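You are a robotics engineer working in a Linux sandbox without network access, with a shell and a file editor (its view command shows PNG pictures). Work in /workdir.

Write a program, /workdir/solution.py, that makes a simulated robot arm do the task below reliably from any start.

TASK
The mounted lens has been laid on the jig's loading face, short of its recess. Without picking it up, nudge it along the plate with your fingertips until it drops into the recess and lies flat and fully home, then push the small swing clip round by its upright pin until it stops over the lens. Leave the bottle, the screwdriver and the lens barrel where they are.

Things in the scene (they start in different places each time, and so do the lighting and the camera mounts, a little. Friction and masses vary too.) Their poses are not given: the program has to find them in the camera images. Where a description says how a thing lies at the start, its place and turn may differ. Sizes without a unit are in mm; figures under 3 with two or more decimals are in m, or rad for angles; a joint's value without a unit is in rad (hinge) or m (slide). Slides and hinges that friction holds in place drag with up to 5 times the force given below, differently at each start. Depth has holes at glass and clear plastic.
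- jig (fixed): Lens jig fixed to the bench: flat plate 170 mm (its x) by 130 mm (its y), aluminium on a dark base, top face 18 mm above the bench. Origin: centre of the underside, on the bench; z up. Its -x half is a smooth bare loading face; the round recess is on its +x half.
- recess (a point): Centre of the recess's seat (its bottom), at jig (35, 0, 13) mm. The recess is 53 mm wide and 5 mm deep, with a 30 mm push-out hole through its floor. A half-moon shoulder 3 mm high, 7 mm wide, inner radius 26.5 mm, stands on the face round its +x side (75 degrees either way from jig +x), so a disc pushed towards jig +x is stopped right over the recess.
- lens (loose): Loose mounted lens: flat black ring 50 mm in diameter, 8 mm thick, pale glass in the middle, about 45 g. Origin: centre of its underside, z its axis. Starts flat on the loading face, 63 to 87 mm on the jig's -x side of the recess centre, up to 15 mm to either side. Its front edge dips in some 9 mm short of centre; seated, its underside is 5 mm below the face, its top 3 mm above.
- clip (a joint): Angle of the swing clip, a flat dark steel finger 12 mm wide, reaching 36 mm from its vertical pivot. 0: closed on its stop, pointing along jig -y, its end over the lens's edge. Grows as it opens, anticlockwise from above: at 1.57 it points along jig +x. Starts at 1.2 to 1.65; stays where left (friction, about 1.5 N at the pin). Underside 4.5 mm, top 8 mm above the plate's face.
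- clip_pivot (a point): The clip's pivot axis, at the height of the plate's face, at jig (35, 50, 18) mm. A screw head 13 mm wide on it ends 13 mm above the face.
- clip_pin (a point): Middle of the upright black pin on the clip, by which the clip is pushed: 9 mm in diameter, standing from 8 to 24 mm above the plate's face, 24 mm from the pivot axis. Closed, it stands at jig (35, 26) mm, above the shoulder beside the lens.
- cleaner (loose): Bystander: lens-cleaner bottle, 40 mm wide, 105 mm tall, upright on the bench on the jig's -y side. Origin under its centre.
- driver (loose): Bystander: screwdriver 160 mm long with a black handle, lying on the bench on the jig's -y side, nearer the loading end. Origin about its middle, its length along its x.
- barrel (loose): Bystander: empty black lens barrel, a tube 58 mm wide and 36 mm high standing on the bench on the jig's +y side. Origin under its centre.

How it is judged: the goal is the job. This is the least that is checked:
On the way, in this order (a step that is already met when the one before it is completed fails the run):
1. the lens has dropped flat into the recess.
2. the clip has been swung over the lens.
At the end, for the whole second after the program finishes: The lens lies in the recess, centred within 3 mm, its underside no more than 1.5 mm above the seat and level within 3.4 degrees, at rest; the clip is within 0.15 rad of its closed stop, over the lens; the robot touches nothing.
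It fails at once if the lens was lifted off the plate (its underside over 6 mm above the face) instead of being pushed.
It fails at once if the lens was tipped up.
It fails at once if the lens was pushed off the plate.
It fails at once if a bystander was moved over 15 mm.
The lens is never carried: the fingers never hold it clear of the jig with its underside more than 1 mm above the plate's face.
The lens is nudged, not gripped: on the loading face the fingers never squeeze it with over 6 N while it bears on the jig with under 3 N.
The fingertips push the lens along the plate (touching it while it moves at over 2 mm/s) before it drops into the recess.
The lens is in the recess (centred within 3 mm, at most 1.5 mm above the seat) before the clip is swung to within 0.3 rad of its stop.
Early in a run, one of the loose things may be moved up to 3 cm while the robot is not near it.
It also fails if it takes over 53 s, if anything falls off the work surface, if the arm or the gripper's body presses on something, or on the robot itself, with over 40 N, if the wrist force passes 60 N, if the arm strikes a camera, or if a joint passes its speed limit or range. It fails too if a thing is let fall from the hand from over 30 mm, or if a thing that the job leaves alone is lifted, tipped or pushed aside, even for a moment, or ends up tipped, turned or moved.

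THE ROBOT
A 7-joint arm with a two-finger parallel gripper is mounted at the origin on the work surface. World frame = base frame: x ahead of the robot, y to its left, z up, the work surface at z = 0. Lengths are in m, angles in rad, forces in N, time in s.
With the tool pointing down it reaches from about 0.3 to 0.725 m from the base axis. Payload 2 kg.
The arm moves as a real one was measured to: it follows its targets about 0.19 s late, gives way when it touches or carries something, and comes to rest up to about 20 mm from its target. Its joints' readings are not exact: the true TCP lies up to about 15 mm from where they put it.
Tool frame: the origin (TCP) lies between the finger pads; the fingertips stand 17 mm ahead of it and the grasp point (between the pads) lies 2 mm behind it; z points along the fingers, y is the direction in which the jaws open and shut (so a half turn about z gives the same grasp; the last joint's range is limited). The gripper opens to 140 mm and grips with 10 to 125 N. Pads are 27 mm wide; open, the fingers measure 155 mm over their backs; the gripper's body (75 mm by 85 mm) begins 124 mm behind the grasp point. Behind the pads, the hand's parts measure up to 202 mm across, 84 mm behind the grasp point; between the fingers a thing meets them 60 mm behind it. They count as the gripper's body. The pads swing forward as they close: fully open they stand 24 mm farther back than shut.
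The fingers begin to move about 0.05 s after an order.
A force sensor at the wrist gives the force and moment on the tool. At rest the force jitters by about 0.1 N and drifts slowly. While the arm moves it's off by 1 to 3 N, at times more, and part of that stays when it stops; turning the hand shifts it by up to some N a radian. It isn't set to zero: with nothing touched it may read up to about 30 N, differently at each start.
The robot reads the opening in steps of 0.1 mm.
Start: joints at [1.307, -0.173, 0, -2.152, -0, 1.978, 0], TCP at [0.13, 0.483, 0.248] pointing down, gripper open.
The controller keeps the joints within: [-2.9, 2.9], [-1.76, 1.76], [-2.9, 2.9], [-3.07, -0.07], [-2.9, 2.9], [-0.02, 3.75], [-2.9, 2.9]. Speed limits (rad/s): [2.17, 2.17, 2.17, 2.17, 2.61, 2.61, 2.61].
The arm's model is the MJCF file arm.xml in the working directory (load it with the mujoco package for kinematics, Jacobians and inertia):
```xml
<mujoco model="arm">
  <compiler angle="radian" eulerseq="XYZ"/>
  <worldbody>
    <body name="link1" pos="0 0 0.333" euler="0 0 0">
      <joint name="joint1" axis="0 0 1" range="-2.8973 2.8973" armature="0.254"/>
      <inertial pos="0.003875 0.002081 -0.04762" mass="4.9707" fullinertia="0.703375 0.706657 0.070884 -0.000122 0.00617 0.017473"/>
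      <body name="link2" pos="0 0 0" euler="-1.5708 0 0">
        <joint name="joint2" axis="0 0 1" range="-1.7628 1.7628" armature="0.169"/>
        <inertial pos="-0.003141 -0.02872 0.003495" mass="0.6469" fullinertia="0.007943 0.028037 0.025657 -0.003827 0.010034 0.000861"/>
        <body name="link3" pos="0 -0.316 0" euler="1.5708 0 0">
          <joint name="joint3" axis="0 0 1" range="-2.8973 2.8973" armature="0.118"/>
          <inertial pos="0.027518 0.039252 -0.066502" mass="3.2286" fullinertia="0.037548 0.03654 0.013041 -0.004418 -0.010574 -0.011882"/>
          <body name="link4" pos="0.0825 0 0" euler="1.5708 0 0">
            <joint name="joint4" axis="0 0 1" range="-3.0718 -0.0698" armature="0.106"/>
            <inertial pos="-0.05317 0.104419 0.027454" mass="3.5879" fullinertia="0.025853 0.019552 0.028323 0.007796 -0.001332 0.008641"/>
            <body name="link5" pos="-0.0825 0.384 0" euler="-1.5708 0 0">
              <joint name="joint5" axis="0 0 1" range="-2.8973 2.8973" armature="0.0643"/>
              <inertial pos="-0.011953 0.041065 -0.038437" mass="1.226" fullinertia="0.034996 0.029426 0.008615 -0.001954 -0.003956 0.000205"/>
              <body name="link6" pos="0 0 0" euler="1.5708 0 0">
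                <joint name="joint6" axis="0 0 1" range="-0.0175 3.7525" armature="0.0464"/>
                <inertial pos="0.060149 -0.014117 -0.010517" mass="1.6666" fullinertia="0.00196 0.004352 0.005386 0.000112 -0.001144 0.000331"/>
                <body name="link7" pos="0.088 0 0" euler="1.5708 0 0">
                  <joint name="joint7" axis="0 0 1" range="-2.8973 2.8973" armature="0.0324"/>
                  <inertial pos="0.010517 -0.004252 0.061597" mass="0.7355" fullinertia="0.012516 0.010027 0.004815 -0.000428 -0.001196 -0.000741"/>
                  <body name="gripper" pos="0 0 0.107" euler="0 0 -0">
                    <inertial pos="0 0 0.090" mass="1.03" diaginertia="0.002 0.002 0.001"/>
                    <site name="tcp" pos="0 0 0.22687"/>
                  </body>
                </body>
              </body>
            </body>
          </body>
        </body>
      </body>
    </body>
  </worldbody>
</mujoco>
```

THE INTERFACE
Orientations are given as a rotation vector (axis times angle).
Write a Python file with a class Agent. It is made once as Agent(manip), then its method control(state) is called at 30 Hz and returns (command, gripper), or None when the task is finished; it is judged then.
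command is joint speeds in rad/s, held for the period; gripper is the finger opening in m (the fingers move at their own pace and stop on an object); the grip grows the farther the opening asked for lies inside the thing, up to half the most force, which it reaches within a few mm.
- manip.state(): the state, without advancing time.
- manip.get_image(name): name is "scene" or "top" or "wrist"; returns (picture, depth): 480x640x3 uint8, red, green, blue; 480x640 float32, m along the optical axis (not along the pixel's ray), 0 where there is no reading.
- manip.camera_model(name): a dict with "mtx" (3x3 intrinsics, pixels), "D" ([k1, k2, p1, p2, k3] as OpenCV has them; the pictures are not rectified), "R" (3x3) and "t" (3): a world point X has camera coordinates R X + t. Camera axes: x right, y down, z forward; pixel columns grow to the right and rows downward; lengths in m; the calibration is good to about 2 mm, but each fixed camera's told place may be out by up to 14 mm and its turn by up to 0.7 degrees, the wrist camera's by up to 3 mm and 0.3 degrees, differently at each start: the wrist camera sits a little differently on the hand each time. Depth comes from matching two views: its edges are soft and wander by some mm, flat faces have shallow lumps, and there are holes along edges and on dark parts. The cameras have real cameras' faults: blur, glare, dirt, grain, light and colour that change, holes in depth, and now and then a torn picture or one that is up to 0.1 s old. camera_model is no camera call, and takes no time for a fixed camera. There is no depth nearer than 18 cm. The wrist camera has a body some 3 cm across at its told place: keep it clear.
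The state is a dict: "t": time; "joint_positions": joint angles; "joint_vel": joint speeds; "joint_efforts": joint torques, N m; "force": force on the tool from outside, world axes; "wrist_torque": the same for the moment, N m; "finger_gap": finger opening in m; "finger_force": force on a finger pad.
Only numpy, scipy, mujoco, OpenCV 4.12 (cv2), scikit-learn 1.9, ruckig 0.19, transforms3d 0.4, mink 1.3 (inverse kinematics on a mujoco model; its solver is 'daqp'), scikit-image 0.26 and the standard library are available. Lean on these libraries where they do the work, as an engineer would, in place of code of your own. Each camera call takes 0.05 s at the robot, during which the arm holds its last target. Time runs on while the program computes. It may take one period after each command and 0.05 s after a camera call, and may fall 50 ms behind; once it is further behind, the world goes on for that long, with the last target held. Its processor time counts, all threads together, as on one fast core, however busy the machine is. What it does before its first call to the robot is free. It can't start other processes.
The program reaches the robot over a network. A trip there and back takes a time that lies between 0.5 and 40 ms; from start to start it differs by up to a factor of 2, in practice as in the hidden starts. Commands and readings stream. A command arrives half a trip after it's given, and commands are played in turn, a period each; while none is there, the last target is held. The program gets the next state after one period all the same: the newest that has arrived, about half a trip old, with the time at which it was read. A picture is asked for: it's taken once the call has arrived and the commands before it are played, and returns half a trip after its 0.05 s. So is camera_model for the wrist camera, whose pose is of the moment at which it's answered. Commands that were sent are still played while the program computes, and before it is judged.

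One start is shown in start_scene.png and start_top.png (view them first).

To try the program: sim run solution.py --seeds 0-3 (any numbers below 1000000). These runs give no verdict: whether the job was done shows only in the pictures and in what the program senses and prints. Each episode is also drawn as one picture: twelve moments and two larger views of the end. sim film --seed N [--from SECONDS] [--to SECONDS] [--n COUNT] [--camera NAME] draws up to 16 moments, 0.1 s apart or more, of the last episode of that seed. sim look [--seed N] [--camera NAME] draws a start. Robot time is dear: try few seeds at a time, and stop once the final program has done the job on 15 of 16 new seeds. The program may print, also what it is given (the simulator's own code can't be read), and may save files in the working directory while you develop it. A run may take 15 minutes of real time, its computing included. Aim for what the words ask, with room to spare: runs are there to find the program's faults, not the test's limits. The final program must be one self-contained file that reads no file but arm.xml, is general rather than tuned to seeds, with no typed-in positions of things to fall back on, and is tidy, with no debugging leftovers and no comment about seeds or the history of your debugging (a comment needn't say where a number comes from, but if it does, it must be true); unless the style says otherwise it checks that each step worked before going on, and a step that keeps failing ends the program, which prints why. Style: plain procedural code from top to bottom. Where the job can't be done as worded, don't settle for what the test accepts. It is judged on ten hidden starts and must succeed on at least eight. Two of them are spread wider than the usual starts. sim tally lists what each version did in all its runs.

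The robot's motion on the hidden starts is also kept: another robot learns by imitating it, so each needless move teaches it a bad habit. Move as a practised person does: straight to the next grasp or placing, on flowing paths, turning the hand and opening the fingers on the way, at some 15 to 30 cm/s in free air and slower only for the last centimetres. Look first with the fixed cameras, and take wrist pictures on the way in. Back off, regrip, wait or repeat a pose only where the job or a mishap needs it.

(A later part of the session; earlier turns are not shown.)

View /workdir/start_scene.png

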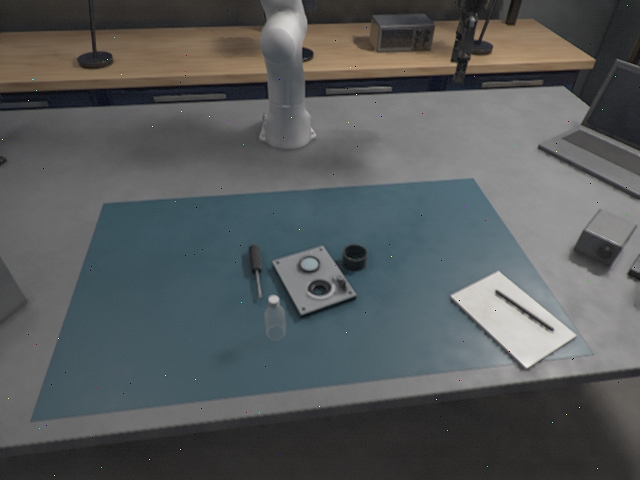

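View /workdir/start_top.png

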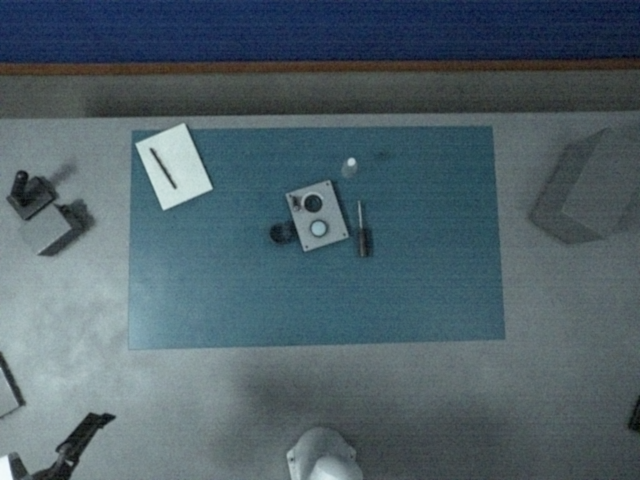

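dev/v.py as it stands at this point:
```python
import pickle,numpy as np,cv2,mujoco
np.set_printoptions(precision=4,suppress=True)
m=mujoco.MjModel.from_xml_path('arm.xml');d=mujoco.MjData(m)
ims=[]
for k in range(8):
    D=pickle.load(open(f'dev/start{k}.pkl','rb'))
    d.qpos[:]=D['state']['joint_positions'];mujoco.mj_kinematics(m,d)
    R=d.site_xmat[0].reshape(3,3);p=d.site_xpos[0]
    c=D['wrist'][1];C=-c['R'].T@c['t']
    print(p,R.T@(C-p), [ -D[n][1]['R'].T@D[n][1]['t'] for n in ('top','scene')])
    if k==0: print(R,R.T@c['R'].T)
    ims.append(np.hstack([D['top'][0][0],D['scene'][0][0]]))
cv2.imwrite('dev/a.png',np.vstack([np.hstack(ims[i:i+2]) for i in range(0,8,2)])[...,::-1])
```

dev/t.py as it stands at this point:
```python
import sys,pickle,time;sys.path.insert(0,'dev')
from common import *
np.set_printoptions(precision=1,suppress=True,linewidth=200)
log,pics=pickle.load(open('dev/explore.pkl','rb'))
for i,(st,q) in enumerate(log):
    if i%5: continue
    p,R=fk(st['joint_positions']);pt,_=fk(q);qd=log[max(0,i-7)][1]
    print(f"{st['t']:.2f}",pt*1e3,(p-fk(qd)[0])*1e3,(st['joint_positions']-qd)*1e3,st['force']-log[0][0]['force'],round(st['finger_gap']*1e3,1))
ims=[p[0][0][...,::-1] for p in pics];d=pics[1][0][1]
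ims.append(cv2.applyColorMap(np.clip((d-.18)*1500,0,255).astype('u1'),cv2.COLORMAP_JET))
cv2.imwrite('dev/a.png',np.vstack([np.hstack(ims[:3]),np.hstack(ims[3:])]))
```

```bash
cd /workdir; export OMP_NUM_THREADS=1; time timeout 300 python dev/tune.py
```

```text
(0, 3, 0, 0, 0.25, 0.004) [6.7 1.  2.9 1.8 2.9] [7.5 1.6 4.  4.2 3.1]
(1, 5, 0, 0, 0.25, 0.004) [5.7 2.  2.  1.7 2.7] [10.2  6.5  2.9  3.2  3.1]
(0, 3, 0.8, 0, 0.25, 0.004) [4.  0.9 1.  1.7 1.9] [4.8 1.2 1.8 4.1 2.8]
(0.7, 4, 0.8, 0, 0.25, 0.004) [3.2 0.9 1.2 1.  1.7] [3.9 1.2 2.3 2.2 2.7]
(0.7, 4, 0.8, 0.12, 0.14, 0.004) [5.4 1.1 1.5 1.8 1.8] [6.2 1.3 2.5 3.3 2.8]
(1, 6, 0.8, 0.12, 0.14, 0.004) [12.  14.2 64.1 99.1 32.3] [ 23.2  50.3 466.5 532.2 268.8]
(1, 6, 0.7, 0.12, 0.14, 0.008) [ 12.9  16.4 142.8 138.   96.4] [  24.4   53.1 1227.3  803.9  901.6]
(0.7, 4, 0.8, 0.12, 0.14, 0.002) [5.3 1.2 1.4 1.4 1.5] [6.2 1.3 2.1 2.7 2.5]
(0.7, 4, 0.9, 0.12, 0.14, 0.008) [5.3 1.1 1.4 2.  3. ] [6.1 1.6 2.9 3.1 4.2]
(1.5, 6, 0.7, 0.12, 0.14, 0.004) [ 73.  550.5 702.2 380.3 723.1] [ 176.5 1310.2 1487.3  931.2 1044.1]
WARNING: Nan, Inf or huge value in QACC at DOF 0. The simulation is unstable. Time = 8.5600.

WARNING: Nan, Inf or huge value in QACC at DOF 0. The simulation is unstable. Time = 6.1700.

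WARNING: Nan, Inf or huge value in QACC at DOF 0. The simulation is unstable. Time = 5.9933.

WARNING: Nan, Inf or huge value in QACC at DOF 1. The simulation is unstable. Time = 5.5667.

WARNING: Nan, Inf or huge value in QACC at DOF 0. The simulation is unstable. Time = 5.0167.

WARNING: Nan, Inf or huge value in QACC at DOF 1. The simulation is unstable. Time = 4.7100.

WARNING: Nan, Inf or huge value in QACC at DOF 0. The simulation is unstable. Time = 5.0833.

WARNING: Nan, Inf or huge value in QACC at DOF 1. The simulation is unstable. Time = 5.5667.

WARNING: Nan, Inf or huge value in QACC at DOF 5. The simulation is unstable. Time = 4.9333.

WARNING: Nan, Inf or huge value in QACC at DOF 0. The simulation is unstable. Time = 4.9133.


real	0m42.436s
user	0m42.361s
sys	0m0.068s
```

```bash
cd /workdir; rm -f MUJOCO_LOG.TXT dev/MUJOCO_LOG.TXT; cat > solution.py <<'E'
"""Nudge the lens into the jig's recess with the fingertips, then swing the clip over it.

The top camera finds the jig; wrist pictures taken on the way refine the jig, the lens and
the clip relative to the hand. The fingers stay a little apart throughout: their two edges
cradle the lens so that it cannot slip aside, and the inside of one pad pushes the clip's pin.

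Units are m, rad, N and s. A hand pose is (x, y, z, yaw) of the point between the fingertips.
The jig's frame has its origin in the middle of the plate's face.
"""
from types import SimpleNamespace

import cv2
import mujoco
import numpy as np
from scipy.interpolate import CubicHermiteSpline
from scipy.optimize import least_squares
from scipy.spatial.transform import Rotation

# The jig and the lens
FACE_HEIGHT = 0.018
PLATE_HALF = np.array([0.085, 0.065])
RECESS = np.array([0.035, 0.0])
RECESS_RADIUS = 0.0265
LENS_RADIUS = 0.025
GLASS_RADIUS = 0.020
LENS_TOP_LOOSE = 0.008
LENS_TOP_SEATED = 0.003
PIVOT = np.array([0.035, 0.050])
PIN_ARM = 0.024
PIN_RADIUS = 0.0045
CLIP_TOP = 0.008
CLIP_HALF_WIDTH = 0.006
CLIP_USUALLY_OPEN = 1.43

# The hand
GAP = 0.030
TIP_AHEAD = 0.016
PAD_HALF_WIDTH = 0.0135
PAD_THICKNESS = 0.0075
PAD_LENGTH = 0.065
CRADLE = PAD_HALF_WIDTH + np.sqrt(LENS_RADIUS**2 - (GAP / 2)**2)  # hand to pushed lens's centre

# Heights of the fingertips above the plate's face
LOOK_HEIGHT = 0.085
CLEAR_HEIGHT = 0.036
PIN_HEIGHT = 0.014
PUSH_HEIGHT = 0.003

# The arm's servo; lag, stiffness and friction are estimates from a recorded free move
DT = 1 / 30
LAG = 0.25
JOINT_STIFFNESS = np.array([48, 52, 55, 20, 60, 38, 15.0])
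TOOL_STIFFNESS = np.array([280, 280, 280, 8, 8, 8.0])
JOINT_FRICTION = np.array([0.65, 1.0, 0, 0.52, 0, 0.68, 0.23])
GAIN_P = 0.5
GAIN_I = 3.5
MAX_TRIM = 0.03
MAX_JOINT_SPEED = 1.8
MAX_FORCE = 25.0

ATTEMPTS = 3
PICTURE_AGE = 0.05
STILL = np.zeros(4)
UP = np.array([0, 0, 1.0, 0])

cv2.setNumThreads(1)
MODEL = mujoco.MjModel.from_xml_path("arm.xml")
DATA = mujoco.MjData(MODEL)


class Failure(Exception):
    """A step could not be done; the message says why."""


# ---------------------------------------------------------------- geometry

def heading(angle):
    """Horizontal unit vector(s) at the given angle(s)."""
    return np.stack([np.cos(angle), np.sin(angle)], axis=-1)


def at_height(xy, z):
    xy = np.asarray(xy, float)
    return np.concatenate([xy, np.full(xy.shape[:-1] + (1,), z)], axis=-1)


def jig_rotation(jig):
    """A jig pose is (x, y, z, yaw, pitch, roll)."""
    return Rotation.from_euler("ZYX", jig[3:]).as_matrix()


def jig_to_world(jig, points):
    return points @ jig_rotation(jig).T + jig[:3]


def circle(centre, radius, count):
    """Points round a circle, and their outward normals."""
    normals = heading(np.linspace(0, 2 * np.pi, count, endpoint=False))
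    return centre + radius * normals, normals


def forward(q):
    """Position of the point between the fingertips, and the tool's rotation."""
    DATA.qpos[:] = q
    mujoco.mj_kinematics(MODEL, DATA)
    rotation = DATA.site_xmat[0].reshape(3, 3).copy()
    return DATA.site_xpos[0] + TIP_AHEAD * rotation[:, 2], rotation


def jacobian(q):
    tip, _ = forward(q)
    mujoco.mj_comPos(MODEL, DATA)
    jac = np.zeros((6, 7))
    mujoco.mj_jac(MODEL, DATA, jac[:3], jac[3:], tip, MODEL.site_bodyid[0])
    return jac


def inverse(pose, q):
    """Joint angles near q that hold the hand upright at the pose, with joint 3 at zero."""
    c, s = heading(pose[3])
    wanted = np.array([[c, s, 0], [s, -c, 0], [0, 0, -1]])
    for _ in range(2):
        tip, rotation = forward(q)
        turn = Rotation.from_matrix(wanted @ rotation.T).as_rotvec()
        q = q + np.linalg.solve(np.vstack([jacobian(q), np.eye(7)[2]]),
                                np.r_[pose[:3] - tip, turn, -q[2]])
    return np.clip(q, MODEL.jnt_range[:, 0] + 0.08, MODEL.jnt_range[:, 1] - 0.08)


# ---------------------------------------------------------------- seeing

def project(camera, points):
    """Pixel positions of world points (cv2.projectPoints is too slow for whole maps)."""
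    local = points @ camera["R"].T + camera["t"]
    x, y = local[..., 0] / local[..., 2], local[..., 1] / local[..., 2]
    k1, k2, p1, p2, k3 = camera["D"]
    r2 = x * x + y * y
    radial = 1 + r2 * (k1 + r2 * (k2 + r2 * k3))
    bent = np.stack([x * radial + 2 * p1 * x * y + p2 * (r2 + 2 * x * x),
                     y * radial + 2 * p2 * x * y + p1 * (r2 + 2 * y * y)], axis=-1)
    return bent * np.diag(camera["mtx"])[:2] + camera["mtx"][:2, 2]


def sample(image, pixels):
    """The image at a grid of pixel positions; NaN outside it."""
    return cv2.remap(image, pixels.astype(np.float32), None, cv2.INTER_LINEAR, borderValue=np.nan)


def make_view(picture, depth, camera):
    """Grey levels and depth of one picture; NaN marks what is not seen."""
    grey = cv2.cvtColor(picture, cv2.COLOR_RGB2GRAY).astype(np.float32)
    depth = cv2.medianBlur(depth, 3)
    return SimpleNamespace(grey=cv2.GaussianBlur(grey, (0, 0), 0.8), camera=camera,
                           depth=np.where(depth > 0, depth, np.float32(np.nan)))


def heights_above(view, points):
    """How far the measured surface lies above each of a grid of world points."""
    rotation, shift = view.camera["R"], view.camera["t"]
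    ratio = sample(view.depth, project(view.camera, points)) / (points @ rotation[2] + shift[2])
    return (1 - ratio) * ((-rotation.T @ shift)[2] - points[..., 2])


def grid(half_x, half_y, step):
    """Plane coordinates of a map's cells, centred on zero."""
    nx, ny = round(half_x / step), round(half_y / step)
    return np.dstack(np.meshgrid(np.arange(-nx, nx + 1), np.arange(-ny, ny + 1))) * step


def edge_map(layer, contrast):
    """Gradients of a map, saturating at the given contrast and zero where nothing is seen."""
    layer = cv2.GaussianBlur(layer.astype(np.float32), (3, 3), 0)
    slope = np.nan_to_num(np.dstack(np.gradient(layer)))
    return (slope / np.sqrt((slope**2).sum(2, keepdims=True) + contrast**2)).astype(np.float32)


def best_match(edges, shape, cells):
    """Where the outline of a bright shape fits an edge map best: (score up to 1, place)."""
    outline = edge_map(shape, 0.3)
    scores = cv2.matchTemplate(edges, outline, cv2.TM_CCORR)
    _, score, _, (col, row) = cv2.minMaxLoc(scores)
    return (score / np.linalg.norm(outline, axis=2).sum(),
            cells[row + shape.shape[0] // 2, col + shape.shape[1] // 2])


def search_jig(view, centre, reach, yaws, step):
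    """Rough jig pose: a bright, raised plate with a dark, low recess, within reach of centre."""
    cells = centre + grid(reach[0] + 0.12, reach[1] + 0.12, step)
    bench = np.nanmedian(heights_above(view, at_height(cells[::4, ::4], 0)))
    points = at_height(cells, bench + FACE_HEIGHT)
    brightness = np.log(sample(view.grey, project(view.camera, points)) + 10)
    edges = (edge_map(brightness, 0.08) + edge_map(heights_above(view, points), 0.004)) / 2
    patch = grid(0.116, 0.116, step)
    matches = []
    for yaw in yaws:
        local = patch @ heading(np.array([yaw, yaw + np.pi / 2])).T
        plate = ((np.abs(local) < PLATE_HALF).all(2)
                 & (np.linalg.norm(local - RECESS, axis=2) > LENS_RADIUS))
        matches.append((*best_match(edges, plate, cells), yaw))
    score, place, yaw = max(matches, key=lambda match: match[0])
    return np.r_[place, bench + FACE_HEIGHT, yaw, 0, 0], score


def fit_edges(grey, camera, model, guess, spread, reaches):
    """Adjust parameters until a model's edges lie on the picture's.

    model(parameters) gives world points and their normals, which point to the dark side.
    spread is how far each parameter may plausibly be from the guess. Returns the parameters
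    and the share of the visible points that lie on an edge (0 if too few are visible).
    """
    fitted = guess
    for reach in reaches:
        points, normals = model(fitted)
        steps = np.arange(-reach - 0.0006, reach + 0.0007, 0.0003)
        pixels = project(camera, points[:, None] + steps[:, None] * normals[:, None])
        profile = sample(grey, pixels)
        visible = np.isfinite(profile[:, len(steps) // 2])
        fall = np.nan_to_num(profile[:, :-4] - profile[:, 4:])
        rows, peak = np.arange(len(points)), fall[:, 1:-1].argmax(1) + 1
        before, top, after = (fall[rows, peak + k] for k in (-1, 0, 1))
        found = visible & (top > 5) & (top >= before) & (top >= after)
        if found.sum() < 8:
            return guess, 0.0
        along = pixels[rows, peak + 3] - pixels[rows, peak + 2]
        nudge = 0.5 * (after - before) / np.maximum(2 * top - before - after, 1e-6)
        seen = (pixels[rows, peak + 2] + nudge[:, None] * along)[found]
        across = (along / np.linalg.norm(along, axis=1, keepdims=True))[found]

        def residuals(parameters):
            misses = ((project(camera, model(parameters)[0][found]) - seen) * across).sum(1)
            return np.r_[misses, (parameters - guess) / spread]

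        result = least_squares(residuals, fitted, x_scale=spread, loss="cauchy",
                               f_scale=max(0.7, 300 * reach), max_nfev=6)
        fitted = result.x
    return fitted, np.sum(np.abs(result.fun[:-len(guess)]) < 1.2) / visible.sum()


def fit_jig(view, guess, recess_empty):
    """Jig pose from the plate's outline and, while it is empty, the recess's rim."""
    points, normals = [], []
    for normal in heading(np.arange(4) * np.pi / 2):
        side = np.linspace(-0.95, 0.95, 30)[:, None] * normal[::-1]
        points.append((normal + side) * PLATE_HALF)
        normals.append(np.tile(normal, (30, 1)))
    if recess_empty:
        rim, outward = circle(RECESS, RECESS_RADIUS, 48)
        bare = outward[:, 0] < 0.1
        points.append(rim[bare])
        normals.append(-outward[bare])
    points, normals = at_height(np.vstack(points), 0), at_height(np.vstack(normals), 0)

    def model(jig):
        rotation = jig_rotation(jig)
        return points @ rotation.T + jig[:3], normals @ rotation.T

    return fit_edges(view.grey, view.camera, model, np.r_[guess[:4], 0, 0],
                     np.array([0.01, 0.01, 0.005, 0.05, 0.005, 0.005]), (0.008, 0.003, 0.0015))


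def find_lens(view, jig, top):
    """The lens's centre on the jig, from its pale glass in a black ring; None if not seen."""
    cells = grid(*(PLATE_HALF + 0.01), 0.0015)
    pixels = project(view.camera, jig_to_world(jig, at_height(cells, top)))
    radius = np.linalg.norm(grid(0.03, 0.03, 0.0015), axis=2)
    shape = (radius < GLASS_RADIUS) + 0.3 * (radius > LENS_RADIUS)
    _, rough = best_match(edge_map(np.log(sample(view.grey, pixels) + 10), 0.08), shape, cells)
    rotation = jig_rotation(jig)

    def model(glass):
        rim, outward = circle(glass[:2], glass[2], 60)
        return at_height(rim, top) @ rotation.T + jig[:3], at_height(outward, 0) @ rotation.T

    glass, share = fit_edges(view.grey, view.camera, model, np.r_[rough, GLASS_RADIUS],
                             np.array([0.005, 0.005, 0.0003]), (0.003, 0.0015))
    return glass[:2] if share > 0.6 else None


def lens_attitude(view, jig, lens):
    """From depth: the height of the lens's top above the plate round it, and its tilt."""
    cells = grid(0.05, 0.05, 0.002)
    heights = heights_above(view, jig_to_world(jig, at_height(lens + cells, LENS_TOP_SEATED)))
    radius = np.linalg.norm(cells, axis=2)
    on_lens = np.isfinite(heights) & (radius < GLASS_RADIUS)
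    on_plate = (np.isfinite(heights) & (radius > 0.036) & (np.abs(lens + cells) < 0.07).all(2)
                & (cells[..., 1] < 0.025))
    if min(on_lens.sum(), on_plate.sum()) < 60:
        return None
    planes = [np.linalg.lstsq(at_height(cells[part], 1), heights[part], rcond=None)[0]
              for part in (on_lens, on_plate)]
    relative = planes[0] - planes[1]
    return relative[2], np.linalg.norm(relative[:2])


def find_clip(view, jig):
    """The clip's angle, at which a dark bar best stands out from the plate; None if not seen."""
    angles = np.arange(-0.3, 2.0, 0.01)
    along, across = heading(angles - np.pi / 2)[:, None], heading(angles)[:, None]
    spine = PIVOT + np.linspace(0.008, 0.030, 16)[:, None] * along

    def brightness(offset):
        points = jig_to_world(jig, at_height(spine + offset * across, CLIP_TOP))
        return np.log(sample(view.grey, project(view.camera, points)) + 10)

    contrast = sum(np.nan_to_num(brightness(side * (CLIP_HALF_WIDTH + 0.0012))
                                 - brightness(side * (CLIP_HALF_WIDTH - 0.0012))).mean(1)
                   for side in (-1, 1))
    return angles[contrast.argmax()] if contrast.max() > 0.15 else None


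def fit_fingers(grey, mount):
    """Sideways and forward error of the wrist camera's told place, from the pads' outlines."""
    near = np.sign((-mount["R"].T @ mount["t"])[1])  # the pad that the camera looks along
    inner, back = near * GAP / 2, -PAD_HALF_WIDTH
    edges = [((back, inner, -0.003), (back, inner, -0.025), (0, near, 0)),
             ((back + 0.003, -inner, 0), (-back - 0.003, -inner, 0), (0, -near, 0))]
    for side in (-1, 1):
        edges.append(((back, side * (GAP / 2 + 0.002), 0), (back, side * (GAP / 2 + 0.005), 0),
                      (1, 0, 0)))
    points = np.vstack([np.linspace(start, end, 8) for start, end, _ in edges])
    normals = np.repeat([normal for _, _, normal in edges], 8, axis=0)
    return fit_edges(grey, mount, lambda shift: (points + np.r_[shift, 0], normals),
                     np.zeros(2), np.full(2, 0.003), (0.006, 0.0025, 0.0015))


def hand_mask(depth, mount):
    """Pixels that the hand hides: whatever is too near to be the bench, and the two pads."""
    mask = cv2.morphologyEx((depth < 0.19).astype(np.uint8), cv2.MORPH_OPEN, np.ones((9, 9)))
    for side in (-1, 1):
        corners = np.array([(x, side * y, z) for x in (-PAD_HALF_WIDTH, PAD_HALF_WIDTH)
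                            for y in (GAP / 2, GAP / 2 + PAD_THICKNESS) for z in (0, -PAD_LENGTH)])
        cv2.fillConvexPoly(mask, cv2.convexHull(project(mount, corners).astype(np.int32)), 1)
    return cv2.dilate(mask, np.ones((7, 7))) > 0


def wrist_view(robot):
    """Take a wrist picture, with the hand blanked out and the camera placed by the joints."""
    picture, depth = robot.manip.get_image("wrist")
    state = robot.manip.state()
    view = make_view(picture, depth, None)
    # The fingers stay put in the picture, so they stand out in the mean of the first few.
    if len(robot.first_pictures) < 3:
        robot.first_pictures.append(view.grey.copy())
        shift, share = fit_fingers(np.mean(robot.first_pictures, axis=0), robot.told_mount)
        if share > 0.6:
            told = robot.told_mount
            robot.mount = dict(told, t=told["t"] + told["R"] @ np.r_[shift, 0])
    tip, rotation = forward(state["joint_positions"] - PICTURE_AGE * state["joint_vel"])
    turned = robot.mount["R"] @ rotation.T
    view.camera = dict(robot.mount, R=turned, t=robot.mount["t"] - turned @ tip)
    hidden = hand_mask(depth, robot.mount)
    view.grey[hidden] = view.depth[hidden] = np.nan
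    return view


def look(robot, measure, what, recess_empty=False, search=False):
    """Update the jig's pose from a wrist picture, and return measure(view, jig)."""
    for attempt in range(4):
        view = wrist_view(robot)
        jig = robot.jig
        if search or attempt > 1:
            jig, _ = search_jig(view, jig[:2], (0.05, 0.05), jig[3] + np.arange(-2, 3) * 0.04, 0.003)
        jig, share = fit_jig(view, jig, recess_empty)
        if share > 0.7:
            robot.jig = jig
            result = measure(view, jig)
            if result is not None:
                return result
        yield from wait(robot, 0.1)
    raise Failure(f"the wrist camera cannot make out {what if share > 0.7 else 'the jig'}")


def survey(robot):
    """Find the jig within the arm's reach with the top camera."""
    for _ in range(ATTEMPTS):
        view = make_view(*robot.manip.get_image("top"), robot.manip.camera_model("top"))
        jig, score = search_jig(view, np.array([0.52, 0]), (0.24, 0.36),
                                np.radians(np.arange(-180, 180, 5)), 0.005)
        if score > 0.3:
            return jig
    raise Failure("the top camera cannot find the jig")


# ---------------------------------------------------------------- moving

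def connect(manip, state):
    """Everything that the program keeps track of."""
    q = state["joint_positions"].copy()
    tip, rotation = forward(q)
    camera = manip.camera_model("wrist")
    mount = dict(camera, R=camera["R"] @ rotation, t=camera["t"] + camera["R"] @ tip)
    return SimpleNamespace(
        manip=manip, state=state,
        pose=np.r_[tip, np.arctan2(rotation[1, 0], rotation[0, 0])], velocity=STILL,
        times=[state["t"]], track=[tip], trim=np.zeros(3),
        joints=q, target=q, slip=np.zeros(7),
        forces=[state["force"]] * 3, told_mount=mount, mount=mount, first_pictures=[],
        jig=None, face=None)


def fingertips(robot):
    return forward(robot.state["joint_positions"])[0]


def force(robot, periods=3):
    """The wrist force, averaged over the last few periods."""
    return np.mean(robot.forces[-periods:], axis=0)


def step(robot, pose, velocity):
    """Lead the hand to a pose for one period, correcting for the arm's sag and friction."""
    robot.pose, robot.velocity = pose, velocity
    robot.times.append(robot.state["t"] + LAG)
    robot.track.append(pose[:3])
    due = [np.interp(robot.state["t"], robot.times[-20:], axis)
           for axis in np.transpose(robot.track[-20:])]
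    error = due - fingertips(robot)
    robot.trim = np.clip(robot.trim + GAIN_I * DT * error, -MAX_TRIM, MAX_TRIM)
    joints = inverse(pose + np.r_[robot.trim + GAIN_P * error, 0], robot.joints)
    # Each joint's friction opposes the way it last turned; lead the target by that much.
    robot.slip = np.clip(robot.slip + (joints - robot.joints) / 0.004, -1, 1)
    robot.joints = joints
    jac = jacobian(joints)
    stiffness = np.diag(JOINT_STIFFNESS) + jac.T @ np.diag(TOOL_STIFFNESS) @ jac
    target = joints + np.linalg.solve(stiffness, JOINT_FRICTION * robot.slip)
    speeds = np.clip((target - robot.target) / DT, -MAX_JOINT_SPEED, MAX_JOINT_SPEED)
    robot.target = robot.target + speeds * DT
    robot.state = yield speeds, GAP
    robot.forces.append(robot.state["force"])


def follow(robot, legs, until=None):
    """Flow through legs of (duration, end pose, end velocity); True if until() cut it short."""
    durations, poses, velocities = zip(*legs)
    times = np.cumsum([0, *durations])
    path = CubicHermiteSpline(times, [robot.pose, *poses], [robot.velocity, *velocities])
    for t in np.linspace(0, times[-1], max(1, round(times[-1] / DT)) + 1)[1:]:
        yield from step(robot, path(t), path(t, 1))
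        if np.linalg.norm(force(robot) - robot.forces[0]) > MAX_FORCE:
            raise Failure("the hand ran into something")
        if until and until():
            return True
    return False


def wait(robot, duration, until=None):
    robot.velocity = STILL
    return (yield from follow(robot, [(duration, robot.pose, STILL)], until))


def relax(robot):
    """After a contact, take the place where the hand really is as the one it should be at."""
    tip = fingertips(robot)
    robot.trim = robot.trim + robot.pose[:3] - tip
    robot.pose, robot.velocity = np.r_[tip, robot.pose[3]], STILL
    robot.times, robot.track = [robot.state["t"]], [tip]


def over_jig(robot, xy, height, turn):
    """Hand pose at a place on the jig, a height above its face and a turn from its x axis."""
    x, y, seen_face = jig_to_world(robot.jig, at_height(xy, 0))
    face = seen_face if robot.face is None else robot.face
    return np.array([x, y, face + height, robot.jig[3] + turn])


def along_jig(robot, angle):
    """Unit hand velocity along the plate, at an angle from the jig's x axis."""
    return np.r_[heading(robot.jig[3] + angle), 0, 0]


def travel_time(robot, pose, speed, least):
    return max(least, np.linalg.norm((pose - robot.pose)[:3]) / speed,
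               abs(pose[3] - robot.pose[3]) / 1.0)


# ---------------------------------------------------------------- the job

def loose_lens(view, jig):
    return find_lens(view, jig, LENS_TOP_LOOSE)


def push_angle(lens):
    """Direction of the push, kept within the shoulder's opening."""
    to_recess = RECESS - lens
    return np.clip(np.arctan2(to_recess[1], max(to_recess[0], 0.005)), -0.6, 0.6)


def behind_lens(robot, lens, height):
    angle = push_angle(lens)
    return over_jig(robot, lens - (CRADLE + 0.006) * heading(angle), height, angle)


def approach(robot):
    """Fly in over the loading end of the jig, and return where the lens lies."""
    hover = behind_lens(robot, np.array([-PLATE_HALF[0] / 2, 0]), LOOK_HEIGHT)
    yield from follow(robot, [(travel_time(robot, hover, 0.22, 1.0), hover, -0.07 * UP)])
    return (yield from look(robot, loose_lens, "the lens", recess_empty=True, search=True))


def touch_down(robot, lens):
    """Come down behind the lens until the fingertips feel the plate; return the lens's place."""
    above = behind_lens(robot, lens, 0.020)
    yield from follow(robot, [(travel_time(robot, above, 0.07, 0.5), above, -0.035 * UP),
                              (0.2, above - 0.006 * UP, -0.025 * UP)])
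    lens = yield from look(robot, loose_lens, "the lens")
    yield from follow(robot, [(0.35, behind_lens(robot, lens, 0.007), -0.015 * UP)])
    free = force(robot, 6)
    touched = yield from follow(robot, [(1.3, behind_lens(robot, lens, -0.011), -0.012 * UP)],
                                lambda: (force(robot, 2) - free)[2] > 2.0)
    if not touched:
        raise Failure("the fingertips did not meet the plate")
    if fingertips(robot)[2] > behind_lens(robot, lens, 0.006)[2]:
        raise Failure("the fingertips met something above the plate")
    robot.face = fingertips(robot)[2]
    return lens


def push_lens(robot, lens):
    """Slide the lens just over the plate to the shoulder, then let go of it."""
    angle = push_angle(lens)
    last = np.clip(angle, -0.2, 0.2)
    forwards = along_jig(robot, last)

    def pushing(centre, turn):
        return over_jig(robot, centre - CRADLE * heading(turn), PUSH_HEIGHT, turn)

    robot.velocity = STILL
    yield from follow(robot, [(0.45, pushing(lens - 0.003 * heading(angle), angle),
                               0.02 * along_jig(robot, angle))])
    aim = RECESS
    brink = RECESS - 0.020 * heading(last)
    if lens[0] < brink[0] - 0.02:
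        pose = pushing(brink, last)
        yield from follow(robot, [(travel_time(robot, pose, 0.045, 0.5), pose, 0.03 * forwards)])
        # By now the lens has settled between the fingers: steer by where it really is.
        lens = yield from look(robot, loose_lens, "the lens")
        sideways = heading(last + np.pi / 2)
        hand = (fingertips(robot) - robot.jig[:3]) @ jig_rotation(robot.jig)
        aim = RECESS - np.clip((lens - hand[:2]) @ sideways, -0.003, 0.003) * sideways
    pose = pushing(aim - 0.004 * heading(last), last)
    if (pose - robot.pose) @ forwards > 0.002:
        yield from follow(robot, [(travel_time(robot, pose, 0.022, 0.2), pose, 0.012 * forwards)])
    free = force(robot, 10)
    yield from follow(robot, [(1.3, pushing(aim + 0.009 * heading(last), last), 0.008 * forwards)],
                      lambda: (free - force(robot)) @ forwards[:3] > 2.5)
    # Draw back before rising, or the pads would drag the lens's edge up with them.
    robot.velocity = STILL
    released = np.r_[fingertips(robot), robot.pose[3]] - 0.006 * forwards + 0.001 * UP
    yield from follow(robot, [(0.4, released, 0.03 * UP - 0.01 * forwards)])


def beside_pin(robot, angle, height, clearance):
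    """Hand pose with the clip's pin between the pads, the pushing pad a clearance behind it."""
    pin = PIVOT + PIN_ARM * heading(angle - np.pi / 2)
    facing = 0.3 + 0.7 * angle  # the pad stays roughly square to the pin's path
    return over_jig(robot, pin - (GAP / 2 - PIN_RADIUS - clearance) * heading(facing), height,
                    facing - np.pi / 2)


def inspect(view, jig):
    """The lens's place, whether it is seated, and the clip's angle; None if any is not seen."""
    lens, clip = find_lens(view, jig, LENS_TOP_SEATED), find_clip(view, jig)
    if lens is None or clip is None:
        return None
    seated = np.linalg.norm(lens - RECESS) < 0.003
    attitude = lens_attitude(view, jig, lens)
    if seated and attitude is not None:
        seated = attitude[0] < LENS_TOP_SEATED + 0.0018 and attitude[1] < 0.07
    return lens, seated, clip


def seat_lens(robot):
    """Push the lens home; end over the clip's pin and return the clip's angle."""
    lens = yield from approach(robot)
    for _ in range(ATTEMPTS):
        lens = yield from touch_down(robot, lens)
        yield from push_lens(robot, lens)
        over_pin = beside_pin(robot, CLIP_USUALLY_OPEN, CLEAR_HEIGHT, 0.008)
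        across = (over_pin - robot.pose) * [1, 1, 0, 1]
        yield from follow(robot, [(0.45, robot.pose + 0.15 * across + 0.028 * UP, across + 0.05 * UP),
                                  (0.75, over_pin, -0.015 * UP),
                                  (0.2, over_pin - 0.003 * UP, -0.015 * UP)])
        lens, seated, clip = yield from look(robot, inspect, "the lens and the clip")
        if seated:
            return clip
        print("The lens is not seated yet.")
        back = behind_lens(robot, lens, CLEAR_HEIGHT)
        yield from follow(robot, [(travel_time(robot, back, 0.1, 0.6), back, -0.03 * UP)])
    raise Failure("the lens will not drop into the recess")


def swing_clip(robot, clip):
    """Lower the fingers round the pin, lead it along its arc to the stop, and rise clear."""
    pose = beside_pin(robot, clip, PIN_HEIGHT, 0.005)
    legs = [(travel_time(robot, pose, 0.04, 0.55), pose, 0.012 * along_jig(robot, clip + np.pi))]
    angles = np.linspace(clip, -0.12, 7)
    rates = np.array([0.7, 1.1, 1.2, 1.2, 1.1, 0.7, 0.2])
    for k, angle in enumerate(angles):
        pose = beside_pin(robot, angle, PIN_HEIGHT, 0)
        tangent = (beside_pin(robot, angle - 0.01, PIN_HEIGHT, 0) - pose) / 0.01
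        duration = 2 * (angles[k - 1] - angle) / (rates[k - 1] + rates[k]) if k else 0.3
        legs.append((max(duration, 0.1), pose, rates[k] * tangent))
    yield from follow(robot, legs)
    # The hand lags and the clip drags: keep leaning until the pin has stopped.
    closing = along_jig(robot, np.pi)
    progress = []

    def stopped():
        progress.append(fingertips(robot) @ closing[:3])
        return len(progress) > 6 and progress[-1] - progress[-6] < 0.0003

    yield from wait(robot, 1.5, stopped)
    clear = beside_pin(robot, 0, CLEAR_HEIGHT + 0.01, 0.006)
    yield from follow(robot, [(0.35, beside_pin(robot, 0, PIN_HEIGHT + 0.002, 0.005), 0.03 * UP),
                              (0.55, clear, STILL), (0.2, clear, STILL)])


def close_clip(robot, clip):
    for _ in range(ATTEMPTS):
        yield from swing_clip(robot, clip)
        _, seated, clip = yield from look(robot, inspect, "the lens and the clip")
        if not seated:
            raise Failure("the lens is no longer seated")
        if clip < 0.09:
            return
        print("The clip is not on its stop yet.")
    raise Failure("the clip will not close")


def job(manip, state):
    robot = connect(manip, state)
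    try:
        robot.jig = survey(robot)
        clip = yield from seat_lens(robot)
        yield from close_clip(robot, clip)
        print("Done: the lens is seated and the clip is closed.")
    except Failure as failure:
        print(f"Stopped: {failure}.")
        robot.velocity = STILL
        if robot.jig is not None:
            for _ in range(20):
                yield from step(robot, robot.pose + 0.06 * DT * UP, 0.06 * UP)


class Agent:
    def __init__(self, manip):
        self.manip = manip
        self.steps = None

    def control(self, state):
        try:
            if self.steps is None:
                self.steps = job(self.manip, state)
                return next(self.steps)
            return self.steps.send(state)
        except StopIteration:
            return None
E
cat > dev/tv.py <<'E'
import sys,pickle,time;sys.path.insert(0,'.')
from solution import *
import solution as S
np.set_printoptions(precision=4,suppress=True,linewidth=200)
for k in range(8):
    (im,dp),c=pickle.load(open(f'dev/start{k}.pkl','rb'))['top'];t=time.time()
    print(search_jig(make_view(im,dp,c),np.array([.52,0]),(.24,.36),np.radians(np.arange(-180,180,5)),.005),time.time()-t)
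log,pics=pickle.load(open('dev/explore.pkl','rb'))
class M:
    def get_image(s,n):return s.p[0]
    def state(s):return s.p[3]
    def camera_model(s,n):return s.p[1]
m=M();m.p=pics[0];r=connect(m,m.state());r.jig=np.array([.634,-.092,.018,-.262,0,0])
for i,p in enumerate(pics):
    m.p=p;t=time.time();v=wrist_view(r);t1=time.time()
    print('fingers',fit_fingers(make_view(*p[0],None).grey,r.told_mount));t2=time.time()
    j,sc=search_jig(v,r.jig[:2],(.05,.05),r.jig[3]+np.arange(-2,3)*.04,.003);t3=time.time()
    j2,sh=fit_jig(v,j,True);t4=time.time();l=find_lens(v,j2,.008);t5=time.time()
    print(j,sc,j2,sh,l,find_clip(v,j2),lens_attitude(v,j2,l),np.nanmedian(heights_above(v,jig_to_world(j2,at_height(grid(.08,.06,.004),0)))),np.diff([t,t1,t2,t3,t4,t5]))
E
OMP_NUM_THREADS=1 timeout 100 python dev/tv.py
```

```text
(array([ 0.62  , -0.025 ,  0.0255, -0.3491,  0.    ,  0.    ]), np.float32(0.68088084)) 0.3149416446685791
(array([ 0.635 , -0.09  ,  0.0293, -0.2618,  0.    ,  0.    ]), np.float32(0.69838655)) 0.3374826908111572
(array([0.5   , 0.025 , 0.0273, 0.2618, 0.    , 0.    ]), np.float32(0.6949042)) 0.3278696537017822
(array([ 0.5   ,  0.005 ,  0.0039, -0.3491,  0.    ,  0.    ]), np.float32(0.703469)) 0.33646559715270996
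(array([0.57  , 0.075 , 0.0092, 0.7854, 0.    , 0.    ]), np.float32(0.70104635)) 0.3227417469024658
(array([0.565 , 0.02  , 0.0213, 0.0873, 0.    , 0.    ]), np.float32(0.7204489)) 0.2660548686981201
(array([ 0.485 ,  0.12  ,  0.0089, -0.0873,  0.    ,  0.    ]), np.float32(0.6724992)) 0.32680392265319824
(array([ 0.47  , -0.02  ,  0.016 , -0.0873,  0.    ,  0.    ]), np.float32(0.68609965)) 0.31514716148376465
fingers (array([ 0.0015, -0.0025]), np.float64(1.0))
[ 0.631  -0.098   0.0211 -0.262   0.      0.    ] 0.246903 [ 0.6299 -0.0979  0.0229 -0.248  -0.0179 -0.0017] 1.0 [-0.0292  0.0099] 1.3100000000000014 (np.float64(0.006963871328972562), np.float64(0.015652983855053596)) -0.0019250561848259845 [0.0242 0.0174 0.0198 0.0235 0.0156]
fingers (array([ 0.0006, -0.0024]), np.float64(0.90625))
[ 0.628 -0.098  0.02  -0.262  0.     0.   ] 0.09913186 [ 0.629  -0.0958  0.0212 -0.2482 -0.0005 -0.0004] 0.9130434782608695 [-0.029   0.0097] None (np.float64(0.006786133189757742), np.float64(0.028277573460093956)) -0.00013780515968081294 [0.0167 0.0149 0.0248 0.021  0.0169]
fingers (array([ 0.0018, -0.0024]), np.float64(0.96875))
[ 0.628  -0.101   0.0204 -0.262   0.      0.    ] 0.4025782 [ 0.6285 -0.1005  0.021  -0.2471 -0.0124 -0.0014] 1.0 [-0.0292  0.0101] None (np.float64(0.007909866861064015), np.float64(0.03665447299389395)) -0.0015766867590375935 [0.0216 0.0149 0.0232 0.0261 0.0198]
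fingers (array([ 0.002 , -0.0014]), np.float64(0.75))
[ 0.631  -0.104   0.0215 -0.262   0.      0.    ] 0.6598908 [ 0.6301 -0.1037  0.0206 -0.2489 -0.0152 -0.0145] 0.9927536231884058 [-0.0286  0.0102] 1.3300000000000014 (np.float64(0.007643555339429146), np.float64(0.03697908287238734)) -0.0016133277059277573 [0.0039 0.0166 0.022  0.0308 0.0194]
fingers (array([ 0.0024, -0.0006]), np.float64(0.5))
[ 0.631  -0.104   0.0191 -0.262   0.      0.    ] 0.39263934 [ 0.6297 -0.1024  0.0203 -0.2491 -0.014  -0.0192] 1.0 [-0.0286  0.0104] 1.3300000000000014 (np.float64(0.007109935895715757), np.float64(0.00651651735893853)) -0.0013739831143927531 [0.0043 0.0164 0.0249 0.0275 0.0187]
```

```bash
cd /workdir; cat > dev/t2.py <<'E'
exec(open('dev/tv.py').read().split('for k in range(8)')[0])
(im,dp),c=pickle.load(open(f'dev/start1.pkl','rb'))['top'];v=make_view(im,dp,c)
print('top',fit_jig(v,np.array([ 0.635 , -0.09  ,  0.0293, -0.2618,0,0]),True))
log,pics=pickle.load(open('dev/explore.pkl','rb'))
class M:
    def get_image(s,n):return s.p[0]
    def state(s):return s.p[3]
    def camera_model(s,n):return s.p[1]
m=M();m.p=pics[0];r=connect(m,m.state());obs=[]
for p in pics:
    m.p=p;v=wrist_view(r);j,_=fit_jig(v,np.array([.63,-.1,.021,-.25,0,0]),True);j,_=fit_jig(v,j,True);q=p[3]['joint_positions'];tip,R=forward(q)
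    P=jig_to_world(j,at_height(grid(.08,.06,.004),0));h=heights_above(v,jig_to_world(j,at_height(grid(.3,.3,.004),-.018)));c=grid(.3,.3,.004);ok=abs(h)<.008
    print(j,np.linalg.lstsq(at_height(c[ok],1),h[ok],rcond=None)[0],q)
    obs.append((q,R.T@(j[:3]-tip),R.T@jig_rotation(j)))
def res(x):
    o=[]
    for q,p,Rj in obs:
        tip,R=forward(q+x[:7]);o+=list((tip+R@(p+x[11:14])-x[7:10])/.0005);e=Rotation.from_matrix(R@Rj).as_euler('ZYX');o+=[(e[0]-x[10])/.003,e[1]/.01,e[2]/.01]
    return np.r_[o,x[:7]/.02,x[11:14]/.002]
s=least_squares(res,np.r_[np.zeros(7),.63,-.1,.02,-.25,0,0,0]);print(s.x);print(s.fun[:30].reshape(5,6))
E
OMP_NUM_THREADS=1 timeout 100 python dev/t2.py
```

```text
top (array([ 0.6324, -0.0886,  0.0365, -0.2906,  0.0002, -0.    ]), np.float64(0.9724137931034482))
[ 0.6299 -0.0978  0.0229 -0.2481 -0.0175 -0.0022] [-0.0004 -0.008  -0.0018] [-0.1117  0.0689 -0.0156 -2.1227  0.      2.1931  0.1234]
[ 0.629  -0.0956  0.0223 -0.2461 -0.0182 -0.0003] [-0.0014 -0.0078 -0.0013] [-0.1117  0.2008 -0.0156 -2.1703 -0.      2.3561  0.1237]
[ 0.6285 -0.1005  0.021  -0.247  -0.0118 -0.0014] [ 0.0052 -0.0098 -0.001 ] [-0.128   0.4043 -0.0156 -1.869  -0.      2.29    0.1237]
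[ 0.6301 -0.1037  0.0206 -0.249  -0.0152 -0.0146] [ 0.0024  0.0017 -0.0009] [-0.0923  0.5815 -0.0005 -1.5543  0.      2.1509  0.1584]
[ 0.6297 -0.1024  0.0203 -0.2491 -0.0146 -0.0196] [ 0.0056  0.0059 -0.0009] [-0.1181  0.5385 -0.0005 -1.6289  0.      2.1509  1.331 ]
[ 0.     -0.0012  0.0021 -0.0001  0.0147 -0.0152  0.0351  0.6235 -0.0948  0.0206 -0.29    0.0005  0.0003 -0.0002]
[[-0.767  -0.0194  0.7757  0.107  -0.1628  0.7671]
 [-0.3993  0.5424 -0.0936  0.0904 -0.2682  0.7554]
 [ 0.4997 -0.4383 -0.2561  0.0859  0.3778  0.9225]
 [ 0.6076 -0.1126  0.0063 -0.0651  0.147  -0.3441]
 [ 0.0589  0.028  -0.4323 -0.2182  0.1553 -0.9417]]
```

```bash
cd /workdir; python - <<'E'
s=open('solution.py').read()
def rep(a,b):
    global s
    assert s.count(a)==1,a
    s=s.replace(a,b)
rep('''    spread is how far each parameter may plausibly be from the guess. Returns the parameters
    and the share of the visible points that lie on an edge (0 if too few are visible).
''','''    spread is how far each parameter may plausibly be from the guess; reaches are how many pixels
    to search in each round. Returns the parameters and the share of the visible points that lie
    on an edge (0 if too few are visible).
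''')
rep('''        steps = np.arange(-reach - 0.0006, reach + 0.0007, 0.0003)
''','''        pixel_size = (points.mean(0) @ camera["R"][2] + camera["t"][2]) / camera["mtx"][0, 0]
        steps = np.arange(-reach - 1, reach + 1.1, 0.5) * pixel_size
''')
rep("max(0.7, 300 * reach)","max(0.7, reach / 5)")
rep("def fit_jig(view, guess, recess_empty):","def fit_jig(view, guess, recess_empty, reaches):")
rep("0.005, 0.005]), (0.008, 0.003, 0.0015))","0.005, 0.005]), reaches)")
rep("(0.003, 0.0015))","(5, 2.5))")
rep("(0.006, 0.0025, 0.0015))","(10, 4, 2.5))")
rep("fit_jig(view, jig, recess_empty)\n","fit_jig(view, jig, recess_empty, (14, 5, 2.5))\n")
rep('''    turned = robot.mount["R"] @ rotation.T
''','''    turned = robot.mount["R"] @ rotation.T
    view.tip = tip
''')
rep('''            robot.jig = jig
            result''','''            robot.jig = jig
            robot.seen_from = view.tip
            robot.seen_at = (view.tip - jig[:3]) @ jig_rotation(jig)
            result''')
rep('''        if score > 0.3:
            return jig
''','''        if score > 0.3:
            robot.jig, _ = fit_jig(view, jig, True, (4, 2))
            robot.bearing = robot.jig[3]
            robot.seen_from, robot.seen_at = np.r_[robot.jig[:2], FACE_HEIGHT], np.zeros(3)
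            return
''')
rep("robot.jig = survey(robot)","survey(robot)")
rep("jig=None, face=None)","jig=None, bearing=None, seen_from=None, seen_at=None, face=None)")
rep('''x axis."""
    x, y, seen_face = jig_to_world(robot.jig, at_height(xy, 0))
    face = seen_face if robot.face is None else robot.face
''','''x axis.

    The wrist's readings are off by a few degrees, and so is the jig's turn as its camera sees it.
    That turn lines up the hand, but travel is reckoned along the top camera's bearing, starting
    from where the last picture showed the fingertips on the jig.
    """
    axes = heading(robot.bearing + np.array([0, np.pi / 2]))
    x, y = robot.seen_from[:2] + (xy - robot.seen_at[:2]) @ axes
    face = robot.seen_from[2] - robot.seen_at[2] if robot.face is None else robot.face
''')
rep("np.r_[heading(robot.jig[3] + angle), 0, 0]","np.r_[heading(robot.bearing + angle), 0, 0]")
rep('''        hand = (fingertips(robot) - robot.jig[:3]) @ jig_rotation(robot.jig)
        aim = RECESS - np.clip((lens - hand[:2]) @ sideways''','''        aim = RECESS - np.clip((lens - robot.seen_at[:2]) @ sideways''')
a=s.index('def relax');b=s.index('def over_jig');s=s[:a]+s[b:]
open('solution.py','w').write(s)
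E
cat > dev/hook.py <<'E'

import pickle as _pk, time as _tm, os as _os
np.set_printoptions(precision=1,suppress=True,linewidth=200)
_L={'steps':[],'pics':[]};_R=[None]
_look,_step,_wv,_job,_follow,_la,_fj=look,step,wrist_view,job,follow,lens_attitude,fit_jig
def fit_jig(*a):
    r=_fj(*a);_L['share']=r[1]
    if r[1]<.85:print('   low share',r[1])
    return r
def lens_attitude(*a):
    r=_la(*a);print('   attitude',None if r is None else np.array(r)*1e3);return r
def look(robot,measure,*a,**k):
    r=yield from _look(robot,measure,*a,**k)
    sh=robot.told_mount['R'].T@(robot.mount['t']-robot.told_mount['t'])
    print(f"t={robot.state['t']:.1f} sh={_L['share']:.2f} hand",robot.seen_at*1e3,'jig',robot.jig*1e3,'skew %.0f'%(1e3*(robot.jig[3]-robot.bearing)),'fing',sh[:2]*1e3,'->',r*1e3 if not isinstance(r,tuple) else (r[0]*1e3,bool(r[1]),round(float(r[2]),2)), '' if robot.face is None else 'fkh %.1f'%(1e3*(robot.seen_from[2]-robot.face)))
    return r
def step(robot,pose,vel):
    _L['steps'].append((robot.state,pose,robot.trim,robot.face,robot.bearing,robot.seen_from,robot.seen_at,robot.target))
    yield from _step(robot,pose,vel)
class _M:
    def __init__(s,m):s.m=m;s.state=m.state;s.camera_model=m.camera_model
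    def get_image(s,n):
        r=s.m.get_image(n);_L['pics'].append((n,r,s.m.state(),s.m.camera_model(n) if n!='wrist' else None));return r
_con=connect
def connect(m,st):
    r=_con(m,st);_L['mount']=r.told_mount;return r
def job(manip,state):
    yield from _job(_M(manip),state)
    n='/workdir/dev/run_%d.pkl'%(_tm.time()*10%1e6);_pk.dump(_L,open(n,'wb'));print(n)
E
cat > dev/go.sh <<'E'
cd /workdir; cat solution.py dev/hook.py > dev/dbg.py; timeout 3000 sim run dev/dbg.py --seeds $1
E
cat > dev/tr.py <<'E'
import sys,pickle;sys.path.insert(0,'.')
from solution import *
np.set_printoptions(precision=1,suppress=True,linewidth=200)
L=pickle.load(open(sys.argv[1],'rb'));S=L['steps'];f0=S[0][0]['force']
t0,t1,n=map(float,sys.argv[2:5])
for i,(st,pose,trim,face,b,sf,sa,tg) in enumerate(S):
    if i%n or not t0<=st['t']<=t1:continue
    A=np.array([[np.cos(b),np.sin(b),0],[-np.sin(b),np.cos(b),0],[0,0,1]]);tip,R=forward(st['joint_positions'])
    def loc(p):
        x=A@(p-sf)+sa
        if face is not None:x[2]=p[2]-face
        return x*1e3
    print(f"{st['t']:.2f} ref",loc(pose[:3]),'act',loc(tip),'trim',A@trim*1e3,'F',A@(st['force']-f0),'ff %.1f gap %.1f'%(st['finger_force'],st['finger_gap']*1e3))
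ims=[p[1][0][...,::-1] for p in L['pics'] if p[0]=='wrist'][:9]
while len(ims)%3:ims.append(ims[0]*0)
cv2.imwrite('dev/a.png',np.vstack([np.hstack(ims[i:i+3]) for i in range(0,len(ims),3)]))
E
python - <<'E'
import sys,pickle;sys.path.insert(0,'.')
from solution import *
for k in range(8):
    (im,dp),c=pickle.load(open(f'dev/start{k}.pkl','rb'))['top'];v=make_view(im,dp,c)
    j,_=search_jig(v,np.array([.52,0]),(.24,.36),np.radians(np.arange(-180,180,5)),.005);a,s=fit_jig(v,j,True,(4,2));print(j.round(3),a.round(3),s)
E
bash dev/go.sh 2
```

```text
[ 0.62  -0.025  0.026 -0.349  0.     0.   ] [ 0.621 -0.026  0.028 -0.386  0.     0.   ] 1.0
[ 0.635 -0.09   0.029 -0.262  0.     0.   ] [ 0.632 -0.088  0.036 -0.291  0.001 -0.   ] 1.0
[0.5   0.025 0.027 0.262 0.    0.   ] [ 0.502  0.022  0.032  0.298  0.    -0.   ] 1.0
[ 0.5    0.005  0.004 -0.349  0.     0.   ] [ 0.5    0.006  0.014 -0.313  0.     0.   ] 1.0
[0.57  0.075 0.009 0.785 0.    0.   ] [0.57  0.073 0.023 0.739 0.    0.   ] 1.0
[0.565 0.02  0.021 0.087 0.    0.   ] [0.567 0.02  0.03  0.055 0.    0.   ] 1.0
[ 0.485  0.12   0.009 -0.087  0.     0.   ] [ 0.484  0.117  0.022 -0.067  0.     0.   ] 1.0
[ 0.47  -0.02   0.016 -0.087  0.     0.   ] [ 0.467 -0.019  0.023 -0.123  0.    -0.   ] 1.0
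seed 2: ran (17.61 s, 0.24 s of it while the program computed)
  peaks (forces smoothed over 0.04 s; joint_speed as a share of its limit): {'wrist_N': 5.55, 'joint_speed': 0.37}
  printed:
    t=3.5 sh=0.95 hand [-86.8  18.1  92.5] jig [ 630.1  -96.9   24.4 -245.4  -11.9   -0.9] skew 45 fing [ 1.4 -2.4] -> [-29.4   9.1] 
    t=4.6 sh=1.00 hand [-69.2  13.1  21.9] jig [ 628.9  -96.2   21.5 -248.1   -2.4   -2. ] skew 42 fing [ 1.5 -2.4] -> [-29.2  10. ] 
       low share 0.5633802816901409
    t=7.7 sh=1.00 hand [-17.2   8.1   2.2] jig [ 628.3  -98.6   21.2 -245.4  -15.3   -2.3] skew 45 fing [ 1.7 -2.4] -> [14.1  2.6] fkh 2.2
       attitude [1.6 4. ]
    t=11.6 sh=0.99 hand [58.1 46.3 31.2] jig [ 630.1 -103.5   20.6 -251.9   -0.3   -0.2] skew 39 fing [ 1.7 -2.4] -> (array([33.8,  1.1]), True, 1.35) fkh 30.9
       attitude [  2.8 196.5]
    t=15.6 sh=0.98 hand [32.3 23.3 48.8] jig [ 630.1 -102.2   20.9 -250.1   -1.   -12.5] skew 40 fing [ 1.7 -2.4] -> (array([34.1,  0.6]), False, -0.06) fkh 48.6
    Stopped: the lens is no longer seated.
    /workdir/dev/run_233983.pkl
seed 2 drawn, picture: /workdir/pics/film_10_2.png
1 run
```

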